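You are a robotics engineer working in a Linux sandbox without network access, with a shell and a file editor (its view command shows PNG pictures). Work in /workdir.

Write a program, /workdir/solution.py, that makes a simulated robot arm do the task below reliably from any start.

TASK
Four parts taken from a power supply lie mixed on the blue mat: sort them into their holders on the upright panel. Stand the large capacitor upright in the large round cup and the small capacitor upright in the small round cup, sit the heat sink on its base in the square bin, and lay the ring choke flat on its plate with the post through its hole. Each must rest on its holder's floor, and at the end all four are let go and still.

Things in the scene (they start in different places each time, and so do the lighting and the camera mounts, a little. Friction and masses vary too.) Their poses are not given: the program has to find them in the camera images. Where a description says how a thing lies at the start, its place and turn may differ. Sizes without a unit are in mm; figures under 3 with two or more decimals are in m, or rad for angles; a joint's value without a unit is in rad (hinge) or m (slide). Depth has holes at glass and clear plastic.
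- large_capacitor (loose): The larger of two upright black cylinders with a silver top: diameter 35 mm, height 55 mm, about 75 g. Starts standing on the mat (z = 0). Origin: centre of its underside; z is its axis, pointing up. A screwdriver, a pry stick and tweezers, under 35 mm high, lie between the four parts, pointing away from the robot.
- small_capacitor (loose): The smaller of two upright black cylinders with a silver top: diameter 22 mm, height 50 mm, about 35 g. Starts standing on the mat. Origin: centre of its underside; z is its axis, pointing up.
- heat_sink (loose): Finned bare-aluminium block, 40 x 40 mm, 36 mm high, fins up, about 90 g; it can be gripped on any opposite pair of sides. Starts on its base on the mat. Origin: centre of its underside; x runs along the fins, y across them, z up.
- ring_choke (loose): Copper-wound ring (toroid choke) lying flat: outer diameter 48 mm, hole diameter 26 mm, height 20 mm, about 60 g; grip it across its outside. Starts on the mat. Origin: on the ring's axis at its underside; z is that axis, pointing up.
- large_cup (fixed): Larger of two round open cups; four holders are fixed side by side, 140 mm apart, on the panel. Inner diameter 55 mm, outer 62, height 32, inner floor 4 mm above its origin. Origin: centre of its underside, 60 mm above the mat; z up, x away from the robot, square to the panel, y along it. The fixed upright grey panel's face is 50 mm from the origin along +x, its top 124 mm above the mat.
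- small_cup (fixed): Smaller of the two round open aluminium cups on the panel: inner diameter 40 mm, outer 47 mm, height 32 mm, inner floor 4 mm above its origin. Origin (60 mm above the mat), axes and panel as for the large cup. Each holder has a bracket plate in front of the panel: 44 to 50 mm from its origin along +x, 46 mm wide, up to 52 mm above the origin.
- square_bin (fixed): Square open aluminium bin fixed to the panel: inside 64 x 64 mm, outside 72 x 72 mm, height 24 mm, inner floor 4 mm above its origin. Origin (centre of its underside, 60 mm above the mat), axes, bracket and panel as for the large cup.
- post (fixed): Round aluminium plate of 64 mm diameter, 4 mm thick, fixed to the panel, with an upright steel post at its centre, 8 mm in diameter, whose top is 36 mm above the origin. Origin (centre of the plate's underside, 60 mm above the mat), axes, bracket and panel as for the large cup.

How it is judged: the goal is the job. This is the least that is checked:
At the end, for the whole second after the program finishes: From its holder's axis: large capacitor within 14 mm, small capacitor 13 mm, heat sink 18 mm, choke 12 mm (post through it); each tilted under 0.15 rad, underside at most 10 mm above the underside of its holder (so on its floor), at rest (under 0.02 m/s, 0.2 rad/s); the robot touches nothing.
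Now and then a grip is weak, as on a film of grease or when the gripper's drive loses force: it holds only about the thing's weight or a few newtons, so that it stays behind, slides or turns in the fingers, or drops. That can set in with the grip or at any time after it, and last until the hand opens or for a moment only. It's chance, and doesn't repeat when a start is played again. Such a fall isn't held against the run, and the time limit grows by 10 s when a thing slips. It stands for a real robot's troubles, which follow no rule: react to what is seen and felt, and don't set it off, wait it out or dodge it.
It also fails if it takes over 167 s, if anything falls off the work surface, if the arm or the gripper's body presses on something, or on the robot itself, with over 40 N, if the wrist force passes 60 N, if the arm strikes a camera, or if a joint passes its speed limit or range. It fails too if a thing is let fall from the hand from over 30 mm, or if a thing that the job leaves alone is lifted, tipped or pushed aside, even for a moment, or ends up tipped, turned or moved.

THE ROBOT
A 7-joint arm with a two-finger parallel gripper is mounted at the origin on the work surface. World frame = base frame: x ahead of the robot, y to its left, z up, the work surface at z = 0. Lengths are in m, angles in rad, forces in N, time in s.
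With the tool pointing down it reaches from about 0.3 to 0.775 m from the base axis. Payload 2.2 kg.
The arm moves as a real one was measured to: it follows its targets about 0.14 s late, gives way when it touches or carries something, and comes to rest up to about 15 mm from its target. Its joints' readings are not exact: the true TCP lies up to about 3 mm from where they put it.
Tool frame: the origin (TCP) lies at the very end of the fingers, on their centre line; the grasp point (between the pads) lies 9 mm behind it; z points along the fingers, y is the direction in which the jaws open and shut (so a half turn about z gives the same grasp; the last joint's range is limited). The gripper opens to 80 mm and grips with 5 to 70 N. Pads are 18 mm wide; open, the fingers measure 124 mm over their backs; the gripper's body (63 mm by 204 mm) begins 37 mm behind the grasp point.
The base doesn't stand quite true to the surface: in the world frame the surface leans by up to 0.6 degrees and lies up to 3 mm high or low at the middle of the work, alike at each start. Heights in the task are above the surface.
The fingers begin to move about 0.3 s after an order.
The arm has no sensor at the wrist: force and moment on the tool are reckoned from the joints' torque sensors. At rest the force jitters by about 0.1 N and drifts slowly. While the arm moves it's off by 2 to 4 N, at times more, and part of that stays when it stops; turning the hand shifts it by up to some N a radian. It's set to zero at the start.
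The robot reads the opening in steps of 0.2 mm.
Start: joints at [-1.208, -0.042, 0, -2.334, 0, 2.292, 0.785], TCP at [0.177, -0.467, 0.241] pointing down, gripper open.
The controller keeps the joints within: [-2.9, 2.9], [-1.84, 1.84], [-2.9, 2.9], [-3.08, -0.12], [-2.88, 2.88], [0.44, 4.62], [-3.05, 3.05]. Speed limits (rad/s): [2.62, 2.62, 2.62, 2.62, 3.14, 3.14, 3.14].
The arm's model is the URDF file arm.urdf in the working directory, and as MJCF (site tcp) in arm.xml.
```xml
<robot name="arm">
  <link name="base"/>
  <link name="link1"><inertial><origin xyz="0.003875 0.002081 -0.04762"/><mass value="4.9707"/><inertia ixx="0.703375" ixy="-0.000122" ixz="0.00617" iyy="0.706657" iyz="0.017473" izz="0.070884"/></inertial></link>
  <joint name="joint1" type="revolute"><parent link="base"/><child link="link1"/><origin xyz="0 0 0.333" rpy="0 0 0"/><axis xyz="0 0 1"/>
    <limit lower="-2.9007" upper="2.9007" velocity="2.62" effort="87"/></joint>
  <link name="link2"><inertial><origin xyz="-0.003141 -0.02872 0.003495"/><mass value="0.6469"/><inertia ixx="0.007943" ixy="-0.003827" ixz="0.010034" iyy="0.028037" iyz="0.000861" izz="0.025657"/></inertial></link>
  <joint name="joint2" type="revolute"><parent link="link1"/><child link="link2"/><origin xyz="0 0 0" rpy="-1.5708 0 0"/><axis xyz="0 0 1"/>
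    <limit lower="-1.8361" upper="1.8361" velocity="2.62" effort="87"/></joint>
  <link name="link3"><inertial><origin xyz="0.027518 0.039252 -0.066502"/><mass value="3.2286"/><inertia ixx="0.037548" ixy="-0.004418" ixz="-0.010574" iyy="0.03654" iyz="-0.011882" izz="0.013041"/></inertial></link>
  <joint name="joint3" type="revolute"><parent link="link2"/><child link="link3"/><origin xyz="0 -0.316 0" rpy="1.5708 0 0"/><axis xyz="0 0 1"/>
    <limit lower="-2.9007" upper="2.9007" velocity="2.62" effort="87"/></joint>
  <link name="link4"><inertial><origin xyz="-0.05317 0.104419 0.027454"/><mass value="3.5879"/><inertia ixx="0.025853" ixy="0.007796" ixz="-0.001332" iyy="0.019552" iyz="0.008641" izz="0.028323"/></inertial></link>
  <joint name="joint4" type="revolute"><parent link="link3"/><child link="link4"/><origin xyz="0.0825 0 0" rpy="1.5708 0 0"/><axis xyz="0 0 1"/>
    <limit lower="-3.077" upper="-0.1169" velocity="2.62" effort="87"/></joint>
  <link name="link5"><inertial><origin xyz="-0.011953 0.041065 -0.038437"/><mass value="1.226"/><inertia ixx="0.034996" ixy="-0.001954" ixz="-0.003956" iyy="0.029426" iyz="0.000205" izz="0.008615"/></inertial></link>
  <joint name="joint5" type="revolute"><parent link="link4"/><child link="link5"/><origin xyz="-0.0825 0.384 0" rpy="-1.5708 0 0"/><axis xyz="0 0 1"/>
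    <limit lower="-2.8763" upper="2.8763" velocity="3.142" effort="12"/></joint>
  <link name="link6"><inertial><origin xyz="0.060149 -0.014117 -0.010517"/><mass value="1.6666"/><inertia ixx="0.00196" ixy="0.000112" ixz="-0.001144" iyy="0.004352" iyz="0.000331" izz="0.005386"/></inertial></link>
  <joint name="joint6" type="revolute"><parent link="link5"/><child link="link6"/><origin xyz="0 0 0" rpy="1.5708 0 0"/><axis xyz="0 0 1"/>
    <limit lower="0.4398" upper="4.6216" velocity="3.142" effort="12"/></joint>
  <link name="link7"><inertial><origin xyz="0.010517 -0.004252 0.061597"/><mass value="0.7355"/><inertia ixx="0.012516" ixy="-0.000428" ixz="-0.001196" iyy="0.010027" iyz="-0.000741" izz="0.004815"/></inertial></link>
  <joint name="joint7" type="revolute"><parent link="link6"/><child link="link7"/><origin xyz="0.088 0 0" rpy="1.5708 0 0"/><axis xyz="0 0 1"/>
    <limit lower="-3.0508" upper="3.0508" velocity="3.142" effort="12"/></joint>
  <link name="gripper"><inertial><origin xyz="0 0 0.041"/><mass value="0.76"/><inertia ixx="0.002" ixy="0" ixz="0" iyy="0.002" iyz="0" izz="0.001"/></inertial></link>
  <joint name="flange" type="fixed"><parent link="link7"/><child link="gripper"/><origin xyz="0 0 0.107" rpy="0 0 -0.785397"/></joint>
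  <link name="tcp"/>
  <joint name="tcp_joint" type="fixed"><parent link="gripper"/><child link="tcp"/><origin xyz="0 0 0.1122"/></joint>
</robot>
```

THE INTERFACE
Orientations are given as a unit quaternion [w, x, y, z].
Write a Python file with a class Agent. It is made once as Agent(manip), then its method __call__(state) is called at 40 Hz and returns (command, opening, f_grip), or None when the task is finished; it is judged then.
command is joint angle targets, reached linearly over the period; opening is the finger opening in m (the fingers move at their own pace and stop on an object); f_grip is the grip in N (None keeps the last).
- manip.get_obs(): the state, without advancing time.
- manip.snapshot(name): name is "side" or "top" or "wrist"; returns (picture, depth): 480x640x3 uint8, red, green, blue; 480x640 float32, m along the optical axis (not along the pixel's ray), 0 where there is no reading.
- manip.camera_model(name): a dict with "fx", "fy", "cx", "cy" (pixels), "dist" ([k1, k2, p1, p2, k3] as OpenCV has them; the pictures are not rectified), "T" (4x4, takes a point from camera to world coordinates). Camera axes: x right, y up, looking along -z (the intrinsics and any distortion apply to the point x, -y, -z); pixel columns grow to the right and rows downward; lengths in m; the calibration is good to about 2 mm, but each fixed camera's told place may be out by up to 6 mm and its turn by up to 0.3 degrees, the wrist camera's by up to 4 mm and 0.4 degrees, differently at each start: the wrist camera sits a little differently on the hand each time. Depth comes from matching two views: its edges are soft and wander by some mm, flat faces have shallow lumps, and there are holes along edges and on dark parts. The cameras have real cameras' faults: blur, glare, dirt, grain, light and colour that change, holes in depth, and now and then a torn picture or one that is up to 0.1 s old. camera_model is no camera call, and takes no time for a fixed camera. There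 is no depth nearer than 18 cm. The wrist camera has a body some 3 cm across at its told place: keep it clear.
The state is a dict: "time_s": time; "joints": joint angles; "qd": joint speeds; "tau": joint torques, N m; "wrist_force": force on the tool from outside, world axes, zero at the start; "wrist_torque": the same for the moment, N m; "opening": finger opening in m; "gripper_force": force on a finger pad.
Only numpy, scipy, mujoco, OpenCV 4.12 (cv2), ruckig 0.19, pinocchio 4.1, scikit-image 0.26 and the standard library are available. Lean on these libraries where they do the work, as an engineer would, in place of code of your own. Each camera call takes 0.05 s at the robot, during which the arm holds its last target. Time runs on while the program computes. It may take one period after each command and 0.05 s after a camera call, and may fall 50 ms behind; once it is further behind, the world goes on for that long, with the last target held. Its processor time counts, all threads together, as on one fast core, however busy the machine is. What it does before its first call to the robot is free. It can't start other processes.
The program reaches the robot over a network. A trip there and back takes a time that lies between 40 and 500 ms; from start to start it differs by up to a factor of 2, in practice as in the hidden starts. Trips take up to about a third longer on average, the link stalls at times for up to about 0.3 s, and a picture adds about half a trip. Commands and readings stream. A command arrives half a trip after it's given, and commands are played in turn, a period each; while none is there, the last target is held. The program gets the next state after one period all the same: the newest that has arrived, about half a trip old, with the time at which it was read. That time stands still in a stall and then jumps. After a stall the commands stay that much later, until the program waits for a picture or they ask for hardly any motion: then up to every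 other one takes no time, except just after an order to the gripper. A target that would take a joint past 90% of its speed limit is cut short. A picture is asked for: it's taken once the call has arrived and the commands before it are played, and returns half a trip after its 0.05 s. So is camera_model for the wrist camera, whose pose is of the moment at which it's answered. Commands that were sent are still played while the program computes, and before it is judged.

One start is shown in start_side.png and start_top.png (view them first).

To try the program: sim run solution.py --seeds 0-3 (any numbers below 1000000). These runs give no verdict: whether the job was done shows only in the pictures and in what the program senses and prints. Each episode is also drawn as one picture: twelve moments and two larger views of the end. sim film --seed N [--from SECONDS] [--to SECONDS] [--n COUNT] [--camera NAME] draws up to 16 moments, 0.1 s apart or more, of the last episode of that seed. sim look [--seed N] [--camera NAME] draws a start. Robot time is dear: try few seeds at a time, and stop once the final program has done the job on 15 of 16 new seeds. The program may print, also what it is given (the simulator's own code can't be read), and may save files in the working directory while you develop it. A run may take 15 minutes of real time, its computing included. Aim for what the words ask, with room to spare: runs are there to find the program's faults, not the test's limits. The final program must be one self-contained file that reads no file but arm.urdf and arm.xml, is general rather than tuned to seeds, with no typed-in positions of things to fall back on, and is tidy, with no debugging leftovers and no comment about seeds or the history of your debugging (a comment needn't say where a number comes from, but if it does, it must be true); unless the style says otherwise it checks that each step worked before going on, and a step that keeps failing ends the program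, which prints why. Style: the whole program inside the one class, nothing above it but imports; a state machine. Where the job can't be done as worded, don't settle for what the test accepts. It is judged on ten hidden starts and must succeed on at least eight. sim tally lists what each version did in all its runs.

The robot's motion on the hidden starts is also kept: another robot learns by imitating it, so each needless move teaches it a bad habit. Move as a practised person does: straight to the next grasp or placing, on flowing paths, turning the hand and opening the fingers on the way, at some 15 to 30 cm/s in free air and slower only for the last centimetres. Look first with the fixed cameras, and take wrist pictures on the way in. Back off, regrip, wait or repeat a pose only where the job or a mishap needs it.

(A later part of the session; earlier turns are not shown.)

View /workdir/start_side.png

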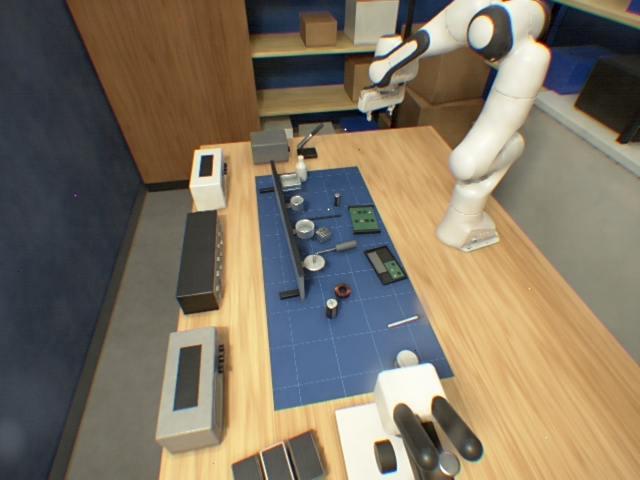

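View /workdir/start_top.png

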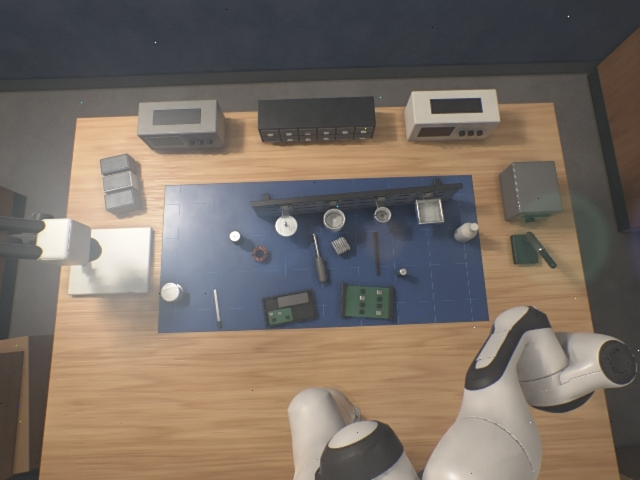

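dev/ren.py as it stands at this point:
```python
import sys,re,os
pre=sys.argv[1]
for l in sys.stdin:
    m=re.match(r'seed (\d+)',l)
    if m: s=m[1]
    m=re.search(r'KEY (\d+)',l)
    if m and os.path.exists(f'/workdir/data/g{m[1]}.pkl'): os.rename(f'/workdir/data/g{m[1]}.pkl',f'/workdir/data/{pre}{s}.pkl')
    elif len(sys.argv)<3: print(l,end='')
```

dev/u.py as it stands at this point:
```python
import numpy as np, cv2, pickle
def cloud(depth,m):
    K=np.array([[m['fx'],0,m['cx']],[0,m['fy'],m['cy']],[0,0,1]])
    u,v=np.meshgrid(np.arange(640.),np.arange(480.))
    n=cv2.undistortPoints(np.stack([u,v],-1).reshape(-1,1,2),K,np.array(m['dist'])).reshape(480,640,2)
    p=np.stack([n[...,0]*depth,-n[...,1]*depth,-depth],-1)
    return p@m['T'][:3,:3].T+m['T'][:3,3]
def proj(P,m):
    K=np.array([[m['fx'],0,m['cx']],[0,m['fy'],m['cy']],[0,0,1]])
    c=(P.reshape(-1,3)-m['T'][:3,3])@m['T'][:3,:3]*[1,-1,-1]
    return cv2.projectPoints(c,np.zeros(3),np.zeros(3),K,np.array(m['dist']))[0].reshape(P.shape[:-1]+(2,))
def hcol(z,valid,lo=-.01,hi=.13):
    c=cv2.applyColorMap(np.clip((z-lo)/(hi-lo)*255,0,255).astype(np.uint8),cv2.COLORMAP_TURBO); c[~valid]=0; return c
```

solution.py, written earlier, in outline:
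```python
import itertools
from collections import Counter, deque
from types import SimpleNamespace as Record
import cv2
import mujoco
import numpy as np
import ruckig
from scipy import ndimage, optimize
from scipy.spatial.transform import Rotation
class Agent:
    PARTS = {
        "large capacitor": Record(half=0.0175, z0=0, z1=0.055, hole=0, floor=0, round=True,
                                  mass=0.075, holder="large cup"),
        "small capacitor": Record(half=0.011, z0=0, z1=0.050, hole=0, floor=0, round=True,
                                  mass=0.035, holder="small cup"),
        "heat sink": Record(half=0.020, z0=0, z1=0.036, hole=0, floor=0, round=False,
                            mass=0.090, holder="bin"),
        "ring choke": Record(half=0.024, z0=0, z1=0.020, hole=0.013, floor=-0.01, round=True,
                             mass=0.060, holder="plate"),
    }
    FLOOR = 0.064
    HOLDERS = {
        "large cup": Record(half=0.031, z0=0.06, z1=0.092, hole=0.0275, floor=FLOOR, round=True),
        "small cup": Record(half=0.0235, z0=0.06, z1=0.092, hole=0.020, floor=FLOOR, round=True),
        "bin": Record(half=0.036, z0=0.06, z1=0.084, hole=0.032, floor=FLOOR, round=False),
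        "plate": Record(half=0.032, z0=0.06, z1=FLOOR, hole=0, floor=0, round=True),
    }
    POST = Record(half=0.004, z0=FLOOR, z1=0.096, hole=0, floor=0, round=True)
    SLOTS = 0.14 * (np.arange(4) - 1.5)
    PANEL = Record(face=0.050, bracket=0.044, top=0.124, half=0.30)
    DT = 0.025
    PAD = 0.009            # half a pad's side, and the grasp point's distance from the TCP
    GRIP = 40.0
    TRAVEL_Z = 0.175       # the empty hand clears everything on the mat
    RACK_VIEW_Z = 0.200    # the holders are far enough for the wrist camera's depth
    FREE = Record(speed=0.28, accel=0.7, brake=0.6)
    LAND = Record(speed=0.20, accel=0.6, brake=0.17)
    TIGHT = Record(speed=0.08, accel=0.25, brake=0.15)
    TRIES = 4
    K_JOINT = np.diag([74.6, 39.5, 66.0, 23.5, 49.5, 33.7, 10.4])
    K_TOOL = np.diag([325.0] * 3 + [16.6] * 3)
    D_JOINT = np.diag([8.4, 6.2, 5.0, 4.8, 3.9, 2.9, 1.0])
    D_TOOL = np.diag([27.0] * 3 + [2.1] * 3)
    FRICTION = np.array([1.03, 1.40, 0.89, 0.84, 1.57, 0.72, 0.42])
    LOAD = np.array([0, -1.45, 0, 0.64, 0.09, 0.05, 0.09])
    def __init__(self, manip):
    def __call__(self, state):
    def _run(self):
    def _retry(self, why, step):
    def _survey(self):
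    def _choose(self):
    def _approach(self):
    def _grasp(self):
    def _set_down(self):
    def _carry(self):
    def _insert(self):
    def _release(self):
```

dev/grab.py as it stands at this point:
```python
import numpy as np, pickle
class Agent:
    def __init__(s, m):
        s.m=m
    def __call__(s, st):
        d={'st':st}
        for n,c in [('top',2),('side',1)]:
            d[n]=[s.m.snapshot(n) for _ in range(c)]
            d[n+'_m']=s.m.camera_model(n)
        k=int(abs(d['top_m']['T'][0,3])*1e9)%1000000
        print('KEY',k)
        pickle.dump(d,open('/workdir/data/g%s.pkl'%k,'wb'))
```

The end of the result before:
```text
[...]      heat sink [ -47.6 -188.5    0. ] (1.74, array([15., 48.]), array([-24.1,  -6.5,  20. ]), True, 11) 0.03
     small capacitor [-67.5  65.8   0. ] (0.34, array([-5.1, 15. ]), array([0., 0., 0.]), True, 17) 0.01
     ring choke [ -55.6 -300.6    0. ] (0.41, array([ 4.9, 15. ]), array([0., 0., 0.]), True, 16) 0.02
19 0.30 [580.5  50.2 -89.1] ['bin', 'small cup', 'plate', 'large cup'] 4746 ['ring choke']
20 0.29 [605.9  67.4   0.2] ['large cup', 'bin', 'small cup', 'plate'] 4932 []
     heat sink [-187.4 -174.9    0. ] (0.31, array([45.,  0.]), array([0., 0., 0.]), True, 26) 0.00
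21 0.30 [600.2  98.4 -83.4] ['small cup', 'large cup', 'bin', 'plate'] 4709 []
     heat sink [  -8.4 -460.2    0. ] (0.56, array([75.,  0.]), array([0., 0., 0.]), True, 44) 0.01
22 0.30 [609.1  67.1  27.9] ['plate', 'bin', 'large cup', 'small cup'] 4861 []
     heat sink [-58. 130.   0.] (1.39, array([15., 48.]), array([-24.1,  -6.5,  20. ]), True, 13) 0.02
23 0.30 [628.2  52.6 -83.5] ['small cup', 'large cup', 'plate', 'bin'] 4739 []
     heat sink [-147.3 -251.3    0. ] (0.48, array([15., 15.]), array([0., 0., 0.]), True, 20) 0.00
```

```bash
cd /workdir; cat > dev/wrap.txt <<'E'

import pickle as _pk, time as _tm
np.set_printoptions(precision=1,suppress=True,linewidth=200)
_Base=Agent
class _M:
    def __init__(s,m): s.m=m; s.shots=[]; s.models={}
    def snapshot(s,n):
        r=s.m.snapshot(n); s.shots.append((n,r,s.m.get_obs())); return r
    def camera_model(s,n): s.models[n]=s.m.camera_model(n); return s.models[n]
    def get_obs(s): return s.m.get_obs()
class Agent(_Base):
    def __init__(s,m):
        super().__init__(_M(m)); s.log=[]; s.cur=''; s.views=[]; s.ev=[]
    def _run(s):
        step=s._survey
        while step is not None:
            s.cur=step.__name__; step=yield from step()
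            t='%5.1f %s'%(s.state['time_s'],s.cur); p=s.plan
            e=(s._hand(s.state['joints'])[:3,3]-s.pose[:3])*1e3
            if s.cur=='_approach' and p and s.name in s.found: print(t,s.name,s._in_rack(s.found[s.name][:3,3])*1e3,'cost %.1f room %.0f'%(p.cost,p.room*1e3),np.degrees(p.pose[3:]),(p.via-p.pose)[:3]*1e3,'' if p.final else 'REGRIP')
            if s.cur=='_grasp': print(t,'err',e,'open %.1f F %.0f'%(s.state['opening']*1e3,s.state['gripper_force']))
            if s.cur=='_insert': print(t,'err',e,'open %.1f F %.0f dFz %.1f'%(s.state['opening']*1e3,s.state['gripper_force'],s.state['wrist_force'][2]-s.log[-25][0]['wrist_force'][2]),'rack',s.rack*1e3,'mat %.1f'%(s.mat_z*1e3))
    def _wrist_view(s):
        v=yield from super()._wrist_view()
        import copy
        s.views.append(dict(cur=s.cur,shot=len(s.manip.shots)-1,attrs=copy.deepcopy({k:x for k,x in vars(s).items() if k in ('wrist','mat_z','rack','slot','found','placed','clutter','name','plan','held','pose','q','state','opening','nearby','fallen','failures')})))
        return v
    def dump(s):
        k=int(abs(s.manip.models['top']['T'][0,3])*1e9)%1000000; print('KEY',k)
        _pk.dump(dict(log=s.log,shots=s.manip.shots,models=s.manip.models,views=s.views),open('/workdir/data/g%s.pkl'%k,'wb'))
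    def __call__(s,st):
        try: r=super().__call__(st)
        except Exception:
            import traceback; print(traceback.format_exc()); r=None
        if r is None: s.dump()
        else: s.log.append((st,r[0].copy(),s.q.copy(),s.cur,r[1],s.trim.copy(),s.error.copy()))
        return r
E
cat > dev/run.sh <<'E'
cd /workdir; cat solution.py dev/wrap.txt $2 > dev/dbg.py; sim run dev/dbg.py --seeds $1 | python dev/ren.py r | sed 's/(forces smoothed.*limit)//; /printed:/d'
E
bash dev/run.sh 5; bash dev/run.sh 0
```

```text
seed 5: ran (58.01 s, 0.88 s of it while the program computed)
  peaks : {'wrist_N': 26.39, 'joint_speed': 0.52}
    3.8 s: the heat sink is not where it was thought to be.
      5.8 _approach ring choke [-211.  -173.1    0. ] cost 0.3 room 14 [17.3  0. ] [0. 0. 0.] 
      8.4 _grasp err [-0.3  0.1  2.2] open 47.1 F 40
     12.8 _insert err [-0.5 -1.1  2.6] open 47.1 F 40 dFz 0.7 rack [647.   31.3 -42. ] mat 1.7
     15.3 _approach large capacitor [-171.1  106.6    0. ] cost 0.0 room 25 [-2.4  0. ] [0. 0. 0.] 
     17.7 _grasp err [-0.2 -1.1  2.2] open 34.3 F 40
     21.3 _insert err [ 1.2 -0.2  3.1] open 34.3 F 40 dFz 0.8 rack [646.1  31.3 -41.7] mat 1.3
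     23.9 _approach small capacitor [-212.3  239.5    0. ] cost 0.0 room 34 [-2.4  0. ] [0. 0. 0.] 
     26.2 _grasp err [ 0.1 -1.   3.1] open 21.1 F 40
     31.1 _insert err [1.6 1.3 6.8] open 20.9 F 40 dFz 0.2 rack [647.1  31.3 -40.2] mat 1.5
    35.0 s: the heat sink is not where it was thought to be.
    41.8 s: the heat sink is not where it was thought to be.
     41.8 _approach heat sink [ -67.7 -362.4    0. ] cost 0.1 room 23 [-21.   0.] [0. 0. 0.] 
    42.6 s: the heat sink is not where it was thought to be.
     46.6 _approach heat sink [ -68.4 -363.3    0. ] cost 0.1 room 20 [-18.4   0. ] [0. 0. 0.] 
     49.3 _grasp err [-0.6  0.1  0. ] open 39.6 F 40
     53.5 _insert err [ 1.4 -0.9  8.7] open 39.3 F 40 dFz 0.0 rack [647.6  31.2 -37.5] mat 1.4
    All four parts are in their holders.
seed 5 drawn, picture: /workdir/pics/film_28_5.png
1 run
seed 0: ran (41.85 s, 0.45 s of it while the program computed)
  peaks : {'wrist_N': 5.07, 'joint_speed': 0.44}
      3.9 _approach small capacitor [ -52.4 -276.6    0. ] cost 0.8 room 12 [14.6 15. ] [0. 0. 0.] 
      6.5 _grasp err [0.1 0.7 2.2] open 20.9 F 40
      9.7 _insert err [-0.7  0.2  2.7] open 20.9 F 40 dFz -0.3 rack [626.8  -9.6 -91. ] mat 3.5
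     12.6 _approach ring choke [-182.2   22.6    0. ] cost 0.0 room 20 [-5.2  0. ] [0. 0. 0.] 
     15.1 _grasp err [-0.2 -1.1  3.1] open 47.1 F 40
     18.9 _insert err [0.3 1.3 2.5] open 47.1 F 40 dFz 0.9 rack [627.3  -7.6 -91.3] mat 2.9
     21.9 _approach heat sink [-212.4  285.9    0. ] cost 0.3 room 27 [33.3  0. ] [0. 0. 0.] 
     24.5 _grasp err [ 0.4 -0.4  3.1] open 39.5 F 40
     28.7 _insert err [1.1 0.7 2.3] open 39.5 F 40 dFz 1.4 rack [627.8  -7.6 -88. ] mat 3.2
     31.4 _approach large capacitor [-238.8  210.5    0. ] cost 0.0 room 24 [-5.  0.] [0. 0. 0.] 
     33.9 _grasp err [ 0.5 -0.6  3.7] open 34.3 F 40
     38.2 _insert err [0.8 1.2 2.5] open 34.3 F 40 dFz 0.3 rack [627.   -8.1 -90.7] mat 2.8
    All four parts are in their holders.
seed 0 drawn, picture: /workdir/pics/film_29_0.png
1 run
```

View /workdir/pics/film_28_5.png

```bash
cd /workdir; cat > dev/rp.py <<'E'
import sys,time,copy; sys.path[:0]=['dev','.']
from u import *
from solution import Agent
np.set_printoptions(precision=1,suppress=True,linewidth=220)
def load(s): return pickle.load(open(f'data/r{s}.pkl','rb'))
def restore(D,i):
    V=D['views'][i];A=Agent(None);vars(A).update(copy.deepcopy(V['attrs']));_,(im,d),st=D['shots'][V['shot']]
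    return A,A._view('wrist',A.wrist,A._hand(st['joints'])@A.wrist['T'],im,cv2.medianBlur(d,3))
def draw(A,v,depth=False):
    im=hcol(v.points[...,2],v.valid) if depth else v.picture[...,::-1].copy()
    def dots(P,c):
        for u,w in A._project(v.camera,v.T,P):
            if 0<u<639 and 0<w<479: cv2.circle(im,(round(u),round(w)),1,c,-1)
    top=lambda n:A.outlines[n][A.outlines[n][:,2]==A.outlines[n][:,2].max()]
    for h in A.HOLDERS: dots(A._apply(A._holder_frame(h),top(h)),(0,0,255))
    for n,T in {**A.found,**A.placed}.items(): dots(A._apply(T,top(n)),(255,0,255))
    if A.held is not None: dots(A._apply(v.T@np.linalg.inv(A.wrist['T'])@A.held,A.outlines[A.name]),(0,255,0))
    return im
def trace(D,t0,t1,step=3):
    A=Agent(None)
    for st,c,q,cur,op,trim,err in D['log'][::step]:
        if t0<=st['time_s']<=t1: print('%.2f'%st['time_s'],cur,'ref',A._hand(q)[:3,3]*1e3,'act',A._hand(st['joints'])[:3,3]*1e3,'F',st['wrist_force'],'%.1f %.0f'%(st['opening']*1e3,st['gripper_force']),'trim',trim*1e3)
def sheet(ims,n=3,f='pics/a.png'):
    ims=ims+[ims[0]*0]*(-len(ims)%n);cv2.imwrite(f,np.vstack([np.hstack(ims[i:i+n]) for i in range(0,len(ims),n)]))
E
cat > dev/t.py <<'E'
from rp import *
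ims=[]
for s in (5,0):
  D=load(s)
  for i,V in enumerate(D['views']):
    A,v=restore(D,i)
    if V['cur']=='_approach':
        t=time.process_time();ok=A._fit_part(v,A.name,A.found[A.name]);print(s,i,A.name,ok,A.last_fit,time.process_time()-t)
        if A.name=='heat sink':
            p=v.points[v.valid&(np.linalg.norm(v.points[...,:2]-A.found[A.name][:2,3],axis=-1)<.016)];print(np.percentile(p[:,2],[5,25,50,75,95])*1e3)
    if V['cur']=='_carry': A._fit_rack(v)
    if s==0 and i!=4 or (s==5 and i in(0,6)): ims.append(draw(A,v))
    if s==5 and i in(0,6): ims.append(draw(A,v,1))
sheet(ims);D=load(5);trace(D,29.5,31.8);trace(D,24.3,26.6);trace(D,52.3,54)
E
python dev/t.py
```

View /workdir/pics/a.png

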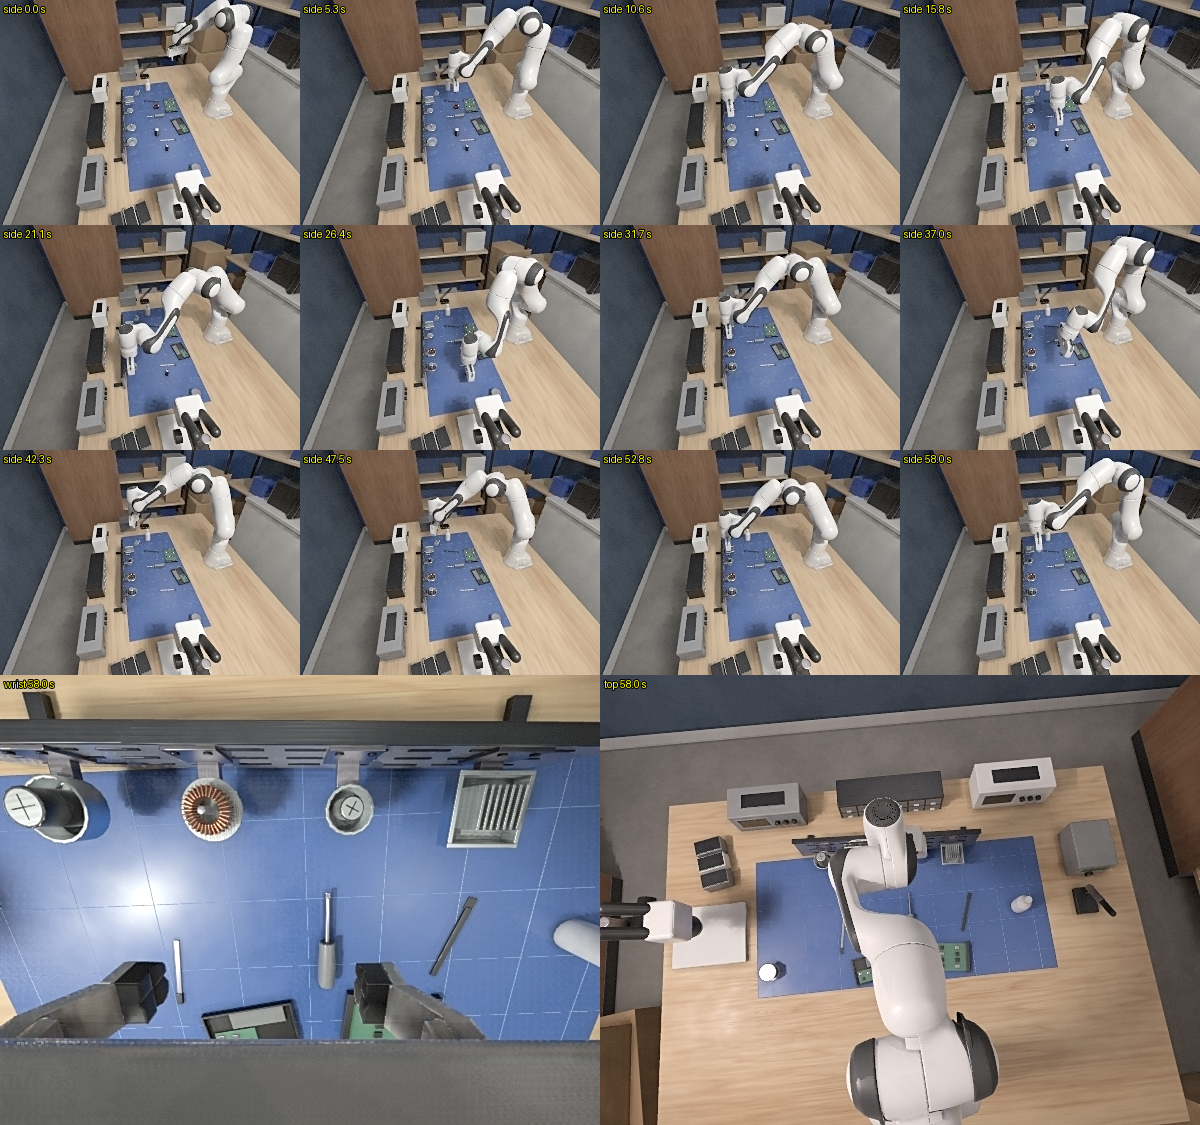

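```text
5 0 heat sink False (np.int64(476), np.float64(0.40614472717798056), np.float64(0.014705882352941176)) 0.037448247999999795
[12.2 15.8 21.4 26.6 29.2]
5 1 ring choke True (np.int64(498), np.float64(0.5654936641095633), np.float64(0.0)) 0.009953135000000168
5 3 large capacitor True (np.int64(524), np.float64(0.8176186830942868), np.float64(0.02480916030534351)) 0.006647059999999927
5 5 small capacitor True (np.int64(228), np.float64(0.713063959489789), np.float64(0.008771929824561403)) 0.00635169999999996
5 7 heat sink False (np.int64(407), np.float64(0.13525902375542267), np.float64(0.36363636363636365)) 0.025396379000000024
[50.6 50.8 51.  51.2 51.4]
5 10 heat sink False (np.int64(464), np.float64(0.44576174637366983), np.float64(0.015086206896551725)) 0.03427999200000009
[15.1 18.  23.6 28.4 30.5]
5 11 heat sink False (np.int64(461), np.float64(0.41044802055441637), np.float64(0.0)) 0.03056775799999989
[14.7 18.4 24.1 28.1 30.5]
5 13 heat sink True (np.int64(468), np.float64(0.4778649745843349), np.float64(0.004273504273504274)) 0.03726874800000002
[15.3 20.  25.3 28.7 31.1]
0 0 small capacitor True (np.int64(114), np.float64(0.7535788552802906), np.float64(0.0)) 0.005850318999999882
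0 2 ring choke True (np.int64(499), np.float64(0.5088664878585295), np.float64(0.0)) 0.010586616000000326
0 4 heat sink True (np.int64(643), np.float64(0.5780479229442068), np.float64(0.00933125972006221)) 0.016827045999999957
[17.5 22.9 28.  31.3 32.8]
0 6 large capacitor True (np.int64(536), np.float64(0.79928930481868), np.float64(0.022388059701492536)) 0.005677228999999784
29.54 _insert ref [644.4 -38.6 155.4] act [642.9 -35.4 182.6] F [-2.7 -4.7  0.8] 20.9 40 trim [ 1.5  0.8  0.9 -0.7  0.5  2.2  0.1]
29.62 _insert ref [644.4 -38.6 146.3] act [643.6 -35.9 172.7] F [-2.2 -3.5  0. ] 20.9 40 trim [ 1.1  0.8  0.9 -0.4  0.5  2.2 -0.4]
29.71 _insert ref [644.4 -38.6 138.3] act [644.3 -36.4 160.5] F [-2.  -4.5  1.2] 20.9 40 trim [ 0.7  0.7  0.9 -0.3  0.5  2.3 -0.9]
29.78 _insert ref [644.4 -38.6 131.2] act [644.9 -36.8 151.4] F [-2.6 -3.6  1. ] 20.9 40 trim [ 0.4  0.5  0.9 -0.5  0.5  2.4 -1.3]
29.86 _insert ref [644.4 -38.6 125. ] act [645.3 -37.  143.2] F [-2.4 -4.6  0.2] 20.9 40 trim [ 0.2  0.3  1.  -0.7  0.5  2.6 -1.8]
29.93 _insert ref [644.4 -38.6 119.8] act [645.6 -37.1 135.8] F [-1.2 -4.8  0.6] 20.9 40 trim [-0.1 -0.   1.  -1.2  0.5  2.9 -2.2]
30.01 _insert ref [644.4 -38.6 115.6] act [645.6 -37.2 129.1] F [-0.4 -4.3  0.7] 20.9 40 trim [-0.3 -0.3  1.  -1.6  0.5  3.1 -2.6]
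30.07 _insert ref [644.4 -38.6 112.3] act [645.6 -37.1 123.9] F [-1.1 -2.5  0.4] 20.9 40 trim [-0.5 -0.5  1.  -2.1  0.5  3.3 -3. ]
30.16 _insert ref [644.4 -38.6 109.9] act [645.4 -37.1 118.4] F [-0.9 -4.  -0.8] 20.9 40 trim [-0.7 -0.7  1.  -2.5  0.5  3.5 -3.4]
30.23 _insert ref [644.4 -38.6 108.5] act [645.3 -37.2 114.7] F [-6.1 -4.1 19.4] 20.9 40 trim [-0.9 -0.9  1.  -2.9  0.5  3.7 -3.8]
30.28 _insert ref [644.4 -38.6 108.1] act [645.9 -37.3 114.9] F [-1.8 -2.8  2.6] 20.9 40 trim [-1.1 -1.   1.  -3.2  0.5  3.8 -4.2]
30.38 _insert ref [644.4 -38.6 108.1] act [646.  -37.4 114.9] F [-2.  -2.5  2.7] 20.9 40 trim [-1.3 -0.9  1.  -3.4  0.5  3.8 -4.6]
30.44 _insert ref [644.4 -38.6 108.1] act [646.  -37.4 114.9] F [-1.7 -2.6  2.8] 20.9 40 trim [-1.5 -0.9  1.  -3.6  0.5  3.7 -4.8]
30.53 _insert ref [644.4 -38.6 108.1] act [646.  -37.4 114.9] F [-1.6 -2.4  2.9] 20.9 40 trim [-1.5 -0.9  1.  -3.6  0.5  3.7 -4.8]
30.61 _insert ref [644.4 -38.6 108.1] act [646.  -37.3 114.9] F [-1.6 -2.4  2.9] 20.9 40 trim [-1.5 -0.9  1.  -3.6  0.5  3.7 -4.8]
30.68 _insert ref [644.4 -38.6 108.1] act [646.  -37.4 114.9] F [-1.6 -2.5  3.1] 20.9 40 trim [-1.5 -0.9  1.  -3.6  0.5  3.7 -4.8]
30.76 _insert ref [644.4 -38.6 108.1] act [646.  -37.4 114.9] F [-1.7 -2.3  3. ] 20.9 40 trim [-1.5 -0.9  1.  -3.6  0.5  3.7 -4.8]
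30.82 _insert ref [644.4 -38.6 108.1] act [646.  -37.4 114.9] F [-1.8 -2.4  3.1] 20.9 40 trim [-1.5 -0.9  1.  -3.6  0.5  3.7 -4.8]
30.90 _insert ref [644.4 -38.6 108.1] act [646.  -37.4 114.9] F [-1.6 -2.4  2.9] 20.9 40 trim [-1.5 -0.9  1.  -3.6  0.5  3.7 -4.8]
30.98 _insert ref [644.4 -38.6 108.1] act [646.  -37.4 114.9] F [-1.5 -2.3  2.8] 20.9 40 trim [-1.5 -0.9  1.  -3.6  0.5  3.7 -4.8]
31.05 _release ref [644.4 -38.6 108.1] act [646.  -37.4 114.9] F [-1.6 -2.4  2.8] 20.9 40 trim [-1.5 -0.9  1.  -3.6  0.5  3.7 -4.8]
31.13 _release ref [644.4 -38.6 108.1] act [646.  -37.4 114.9] F [-1.7 -2.3  2.7] 20.9 40 trim [-1.5 -0.9  1.  -3.6  0.5  3.7 -4.8]
31.21 _release ref [644.4 -38.6 108.1] act [646.  -37.4 114.9] F [-1.8 -2.2  3. ] 20.9 40 trim [-1.5 -0.9  1.  -3.6  0.5  3.7 -4.8]
31.28 _release ref [644.4 -38.6 108.1] act [646.  -37.4 114.9] F [-1.5 -2.3  2.9] 20.9 40 trim [-1.5 -0.9  1.  -3.6  0.5  3.7 -4.8]
31.36 _release ref [644.4 -38.6 108.1] act [646.  -37.4 114.9] F [-1.6 -2.3  2.7] 20.9 40 trim [-1.5 -0.9  1.  -3.6  0.5  3.7 -4.8]
31.43 _release ref [644.4 -38.6 108.1] act [646.  -37.4 114.9] F [-1.6 -2.2  2.8] 20.9 40 trim [-1.5 -0.9  1.  -3.6  0.5  3.7 -4.8]
31.49 _release ref [644.4 -38.6 108.1] act [646.  -37.4 114.9] F [-1.7 -2.3  2.9] 20.9 40 trim [-1.5 -0.9  1.  -3.6  0.5  3.7 -4.8]
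31.57 _release ref [644.4 -38.6 108.1] act [645.7 -37.4 114.6] F [-1.4 -3.2  0.7] 25.0 0 trim [-1.5 -0.9  1.  -3.6  0.5  3.7 -4.8]
31.65 _approach ref [644.4 -38.6 108.2] act [644.7 -37.5 113.5] F [-1.9 -3.7 -0. ] 32.4 0 trim [-1.6 -0.3  1.  -3.7  0.5  4.2 -5.1]
31.73 _approach ref [644.4 -38.6 109. ] act [643.9 -37.6 112.7] F [-1.7 -3.7 -0.5] 38.2 0 trim [-1.8  0.5  1.  -3.7  0.5  4.9 -5.4]
31.80 _approach ref [644.3 -38.4 111.8] act [643.5 -37.7 112.3] F [-2.1 -3.8  0.4] 39.6 0 trim [-1.9  1.3  1.  -3.5  0.5  5.6 -5.8]
24.33 _grasp ref [444.  279.5 132.5] act [442.2 274.9 163.5] F [-2.4 -2.9  0.7] 39.9 0 trim [ 0.3 -2.9  0.8 -3.8  0.1  1.4  1.8]
24.42 _grasp ref [444.  279.5 120.1] act [442.5 276.2 152.9] F [-1.4 -3.7  1.1] 39.9 0 trim [ 0.6 -3.   0.9 -3.2  0.1  1.4  2. ]
24.50 _grasp ref [444.  279.5 108.6] act [443.1 276.7 140.2] F [-2.5 -3.9  0.6] 39.9 0 trim [ 0.8 -2.9  1.  -2.6  0.1  1.3  2.3]
24.57 _grasp ref [444.  279.5  98. ] act [443.5 276.9 129.5] F [-1.  -3.6 -0.9] 39.9 0 trim [ 1.  -2.8  1.1 -2.2  0.1  1.3  2.6]
24.65 _grasp ref [444.  279.5  88.3] act [443.7 277.  116.8] F [-0.8 -4.1 -0.1] 39.9 0 trim [ 1.3 -2.7  1.2 -1.8  0.1  1.2  2.9]
24.72 _grasp ref [444.  279.5  79.7] act [443.7 277.  107.5] F [-1.7 -3.4  0.2] 39.9 0 trim [ 1.5 -2.6  1.2 -1.4  0.1  1.1  3.2]
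24.80 _grasp ref [444.  279.5  71.9] act [443.7 277.   96.8] F [-0.4 -3.7 -0.8] 39.9 0 trim [ 1.8 -2.5  1.3 -0.9  0.1  0.9  3.5]
24.88 _grasp ref [444.  279.5  65.2] act [443.8 277.1  87.9] F [-0.9 -4.5 -0.8] 39.9 0 trim [ 2.  -2.3  1.4 -0.5  0.1  0.7  3.7]
24.94 _grasp ref [444.  279.5  59.3] act [443.9 277.1  80.6] F [-1.4 -4.  -0.1] 39.9 0 trim [ 2.2 -2.1  1.5 -0.1  0.1  0.4  4. ]
25.01 _grasp ref [444.  279.5  54.5] act [444.  277.3  74. ] F [-1.8 -3.5  1.1] 39.9 0 trim [ 2.5 -2.   1.6  0.3  0.1  0.2  4.3]
25.10 _grasp ref [444.  279.5  50.5] act [444.1 277.5  66.1] F [-0.2 -4.9 -0.4] 39.9 0 trim [ 2.7 -1.9  1.6  0.7  0.1 -0.1  4.6]
25.18 _grasp ref [444.  279.5  47.6] act [444.2 277.7  60.6] F [-0.7 -4.1 -0.2] 39.9 0 trim [ 3.  -1.7  1.7  1.   0.1 -0.3  4.9]
25.25 _grasp ref [444.  279.5  45.6] act [444.3 278.   56. ] F [-1.8 -5.  -0.4] 39.9 0 trim [ 3.2 -1.7  1.7  1.2  0.1 -0.4  5.2]
25.32 _grasp ref [444.  279.5  44.5] act [444.3 278.1  52.7] F [-3.  -3.8 -0.3] 39.9 0 trim [ 3.4 -1.6  1.7  1.4  0.1 -0.6  5.5]
25.39 _grasp ref [444.  279.5  44.3] act [444.3 278.3  49.9] F [-2.4 -3.2 -0.5] 39.9 0 trim [ 3.6 -1.6  1.8  1.6  0.1 -0.7  5.8]
25.46 _grasp ref [444.  279.5  44.3] act [444.3 278.4  48.2] F [-2.1 -3.4 -0.1] 39.9 0 trim [ 3.8 -1.5  1.8  1.7  0.1 -0.7  6.1]
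25.54 _grasp ref [444.  279.5  44.3] act [444.1 278.4  47.3] F [-2.5 -3.9  0.2] 39.9 0 trim [ 4.  -1.5  1.8  1.8  0.1 -0.8  6.4]
25.61 _grasp ref [444.  279.5  44.3] act [444.1 278.4  47.3] F [-2.2 -3.5  0.8] 39.9 0 trim [ 4.1 -1.5  1.8  1.8  0.1 -0.8  6.7]
25.69 _grasp ref [444.  279.5  44.3] act [444.1 278.5  47.4] F [-2.  -3.3  1. ] 39.9 0 trim [ 4.2 -1.5  1.8  1.9  0.1 -0.8  6.8]
25.76 _grasp ref [444.  279.5  44.3] act [444.1 278.5  47.3] F [-2.1 -3.8  0.9] 39.9 0 trim [ 4.2 -1.5  1.8  1.9  0.1 -0.8  6.8]
25.84 _grasp ref [444.  279.5  44.3] act [444.1 278.5  47.3] F [-1.9 -3.5  1.1] 39.9 0 trim [ 4.2 -1.5  1.8  1.9  0.1 -0.8  6.8]
25.92 _grasp ref [444.  279.5  44.3] act [444.1 278.5  47.3] F [-2.2 -3.6  0.8] 37.9 0 trim [ 4.2 -1.5  1.8  1.9  0.1 -0.8  6.8]
26.00 _grasp ref [444.  279.5  44.3] act [444.  278.5  47.3] F [-2.2 -3.5  0.7] 30.7 0 trim [ 4.2 -1.5  1.8  1.9  0.1 -0.8  6.8]
26.07 _grasp ref [444.  279.5  44.3] act [444.  278.5  47.3] F [-2.2 -3.3  0.9] 23.4 0 trim [ 4.2 -1.5  1.8  1.9  0.1 -0.8  6.8]
26.14 _grasp ref [444.  279.5  44.3] act [444.  278.5  47.4] F [-1.9 -3.6  0.6] 21.1 40 trim [ 4.2 -1.5  1.8  1.9  0.1 -0.8  6.8]
26.23 _carry ref [444.  279.5  44.3] act [444.  278.5  47.3] F [-1.8 -3.7  0.7] 21.1 40 trim [ 4.3 -1.2  1.8  2.   0.1 -0.6  7. ]
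26.30 _carry ref [444.  279.5  45.2] act [444.  278.5  47.3] F [-1.9 -3.5  0.6] 21.1 40 trim [ 4.4 -0.6  1.8  2.2  0.1 -0.1  7.3]
26.37 _carry ref [444.  279.5  48.1] act [444.  278.5  47.4] F [-1.8 -3.3  0.6] 21.1 40 trim [4.6 0.1 1.8 2.5 0.1 0.4 7.6]
26.45 _carry ref [444.  279.5  54.2] act [444.1 278.5  47.4] F [-1.9 -3.8  0.2] 21.1 40 trim [4.7 0.5 1.8 2.7 0.1 0.7 7.9]
26.52 _carry ref [444.  279.5  64.1] act [444.4 278.8  48. ] F [-2.  -2.6  0.1] 21.1 30 trim [4.8 0.6 1.8 2.8 0.1 0.8 8.2]
26.59 _carry ref [444.  279.5  77.7] act [445.5 279.4  51.5] F [-1.9 -3.8 -0.7] 21.8 3 trim [5.  0.7 1.8 2.8 0.1 0.7 8.5]
52.37 _insert ref [ 639.1 -178.6  110.1] act [ 639.6 -179.4  126.4] F [-1.1 -4.8 -1.1] 39.2 40 trim [ -1.3   0.2   1.9  -0.2 -13.6   2.4   0.3]
52.43 _insert ref [ 639.1 -178.6  105.6] act [ 639.6 -179.4  120.3] F [-0.7 -5.5 -1.3] 39.2 40 trim [ -1.1   0.1   1.9  -0.5 -13.7   2.6   0.3]
52.52 _insert ref [ 639.1 -178.6  102.1] act [ 639.6 -179.3  113.6] F [-1.2 -4.6 -1. ] 39.2 40 trim [ -1.   -0.1   1.8  -0.8 -13.9   2.8   0.2]
52.58 _insert ref [ 639.1 -178.6   99.4] act [ 639.6 -179.3  109. ] F [-2.5 -3.3 -0.8] 39.2 40 trim [ -0.8  -0.2   1.8  -1.1 -14.    2.9   0.2]
52.66 _insert ref [ 639.1 -178.6   97.7] act [ 640.  -179.5  105.4] F [-5.3 -3.  11.6] 39.3 40 trim [ -0.7  -0.3   1.7  -1.3 -14.2   3.1   0.2]
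52.74 _insert ref [ 639.1 -178.6   97.1] act [ 640.5 -179.6  105.7] F [-3.3 -3.5  3.8] 39.3 40 trim [ -0.5  -0.3   1.7  -1.6 -14.3   3.    0.1]
52.82 _insert ref [ 639.1 -178.6   97. ] act [ 640.5 -179.6  105.7] F [-2.9 -3.8  4.4] 39.3 40 trim [ -0.4  -0.2   1.6  -1.8 -14.5   3.    0.1]
52.88 _insert ref [ 639.1 -178.6   97. ] act [ 640.5 -179.6  105.7] F [-2.9 -4.1  4.4] 39.3 40 trim [ -0.3  -0.2   1.6  -1.9 -14.6   2.9   0.1]
52.96 _insert ref [ 639.1 -178.6   97. ] act [ 640.5 -179.6  105.7] F [-2.9 -3.9  4.2] 39.3 40 trim [ -0.3  -0.2   1.6  -1.9 -14.6   2.9   0.1]
53.02 _insert ref [ 639.1 -178.6   97. ] act [ 640.5 -179.6  105.7] F [-2.9 -4.   4.1] 39.3 40 trim [ -0.3  -0.2   1.6  -1.9 -14.6   2.9   0.1]
53.10 _insert ref [ 639.1 -178.6   97. ] act [ 640.5 -179.6  105.7] F [-2.9 -4.   4.2] 39.3 40 trim [ -0.3  -0.2   1.6  -1.9 -14.6   2.9   0.1]
53.17 _insert ref [ 639.1 -178.6   97. ] act [ 640.5 -179.6  105.7] F [-2.9 -3.9  4.3] 39.3 40 trim [ -0.3  -0.2   1.6  -1.9 -14.6   2.9   0.1]
53.27 _insert ref [ 639.1 -178.6   97. ] act [ 640.5 -179.6  105.7] F [-3.  -3.8  4.5] 39.3 40 trim [ -0.3  -0.2   1.6  -1.9 -14.6   2.9   0.1]
53.33 _insert ref [ 639.1 -178.6   97. ] act [ 640.5 -179.6  105.7] F [-2.6 -4.1  4.4] 39.3 40 trim [ -0.3  -0.2   1.6  -1.9 -14.6   2.9   0.1]
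53.41 _insert ref [ 639.1 -178.6   97. ] act [ 640.5 -179.5  105.7] F [-2.7 -3.9  4.4] 39.3 40 trim [ -0.3  -0.2   1.6  -1.9 -14.6   2.9   0.1]
53.48 _release ref [ 639.1 -178.6   97. ] act [ 640.5 -179.6  105.7] F [-2.9 -3.9  4.4] 39.3 40 trim [ -0.3  -0.2   1.6  -1.9 -14.6   2.9   0.1]
53.57 _release ref [ 639.1 -178.6   97. ] act [ 640.5 -179.6  105.7] F [-2.9 -3.8  4.5] 39.3 40 trim [ -0.3  -0.2   1.6  -1.9 -14.6   2.9   0.1]
53.63 _release ref [ 639.1 -178.6   97. ] act [ 640.5 -179.6  105.7] F [-2.7 -4.   4.3] 39.3 40 trim [ -0.3  -0.2   1.6  -1.9 -14.6   2.9   0.1]
53.71 _release ref [ 639.1 -178.6   97. ] act [ 640.5 -179.6  105.7] F [-2.8 -3.9  4.2] 39.3 40 trim [ -0.3  -0.2   1.6  -1.9 -14.6   2.9   0.1]
53.79 _release ref [ 639.1 -178.6   97. ] act [ 640.5 -179.6  105.7] F [-2.8 -4.   4.5] 39.3 40 trim [ -0.3  -0.2   1.6  -1.9 -14.6   2.9   0.1]
53.87 _release ref [ 639.1 -178.6   97. ] act [ 640.5 -179.6  105.7] F [-2.8 -3.9  4.5] 39.3 40 trim [ -0.3  -0.2   1.6  -1.9 -14.6   2.9   0.1]
53.92 _release ref [ 639.1 -178.6   97. ] act [ 640.5 -179.6  105.7] F [-2.9 -3.9  4.7] 39.3 40 trim [ -0.3  -0.2   1.6  -1.9 -14.6   2.9   0.1]
54.00 _release ref [ 639.1 -178.6   97. ] act [ 640.4 -179.5  105.4] F [-2.2 -4.4  1.2] 42.6 0 trim [ -0.3  -0.2   1.6  -1.9 -14.6   2.9   0.1]
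54.00 _release ref [ 639.1 -178.6   97. ] act [ 640.4 -179.5  105.4] F [-2.2 -4.4  1.2] 42.6 0 trim [ -0.3  -0.2   1.6  -1.9 -14.6   2.9   0.1]
54.00 _release ref [ 639.1 -178.6   97. ] act [ 640.4 -179.5  105.4] F [-2.2 -4.4  1.2] 42.6 0 trim [ -0.3  -0.2   1.6  -1.9 -14.6   2.9   0.1]
54.00 _release ref [ 639.1 -178.6   97. ] act [ 640.4 -179.5  105.4] F [-2.2 -4.4  1.2] 42.6 0 trim [ -0.3  -0.2   1.6  -1.9 -14.6   2.9   0.1]
```

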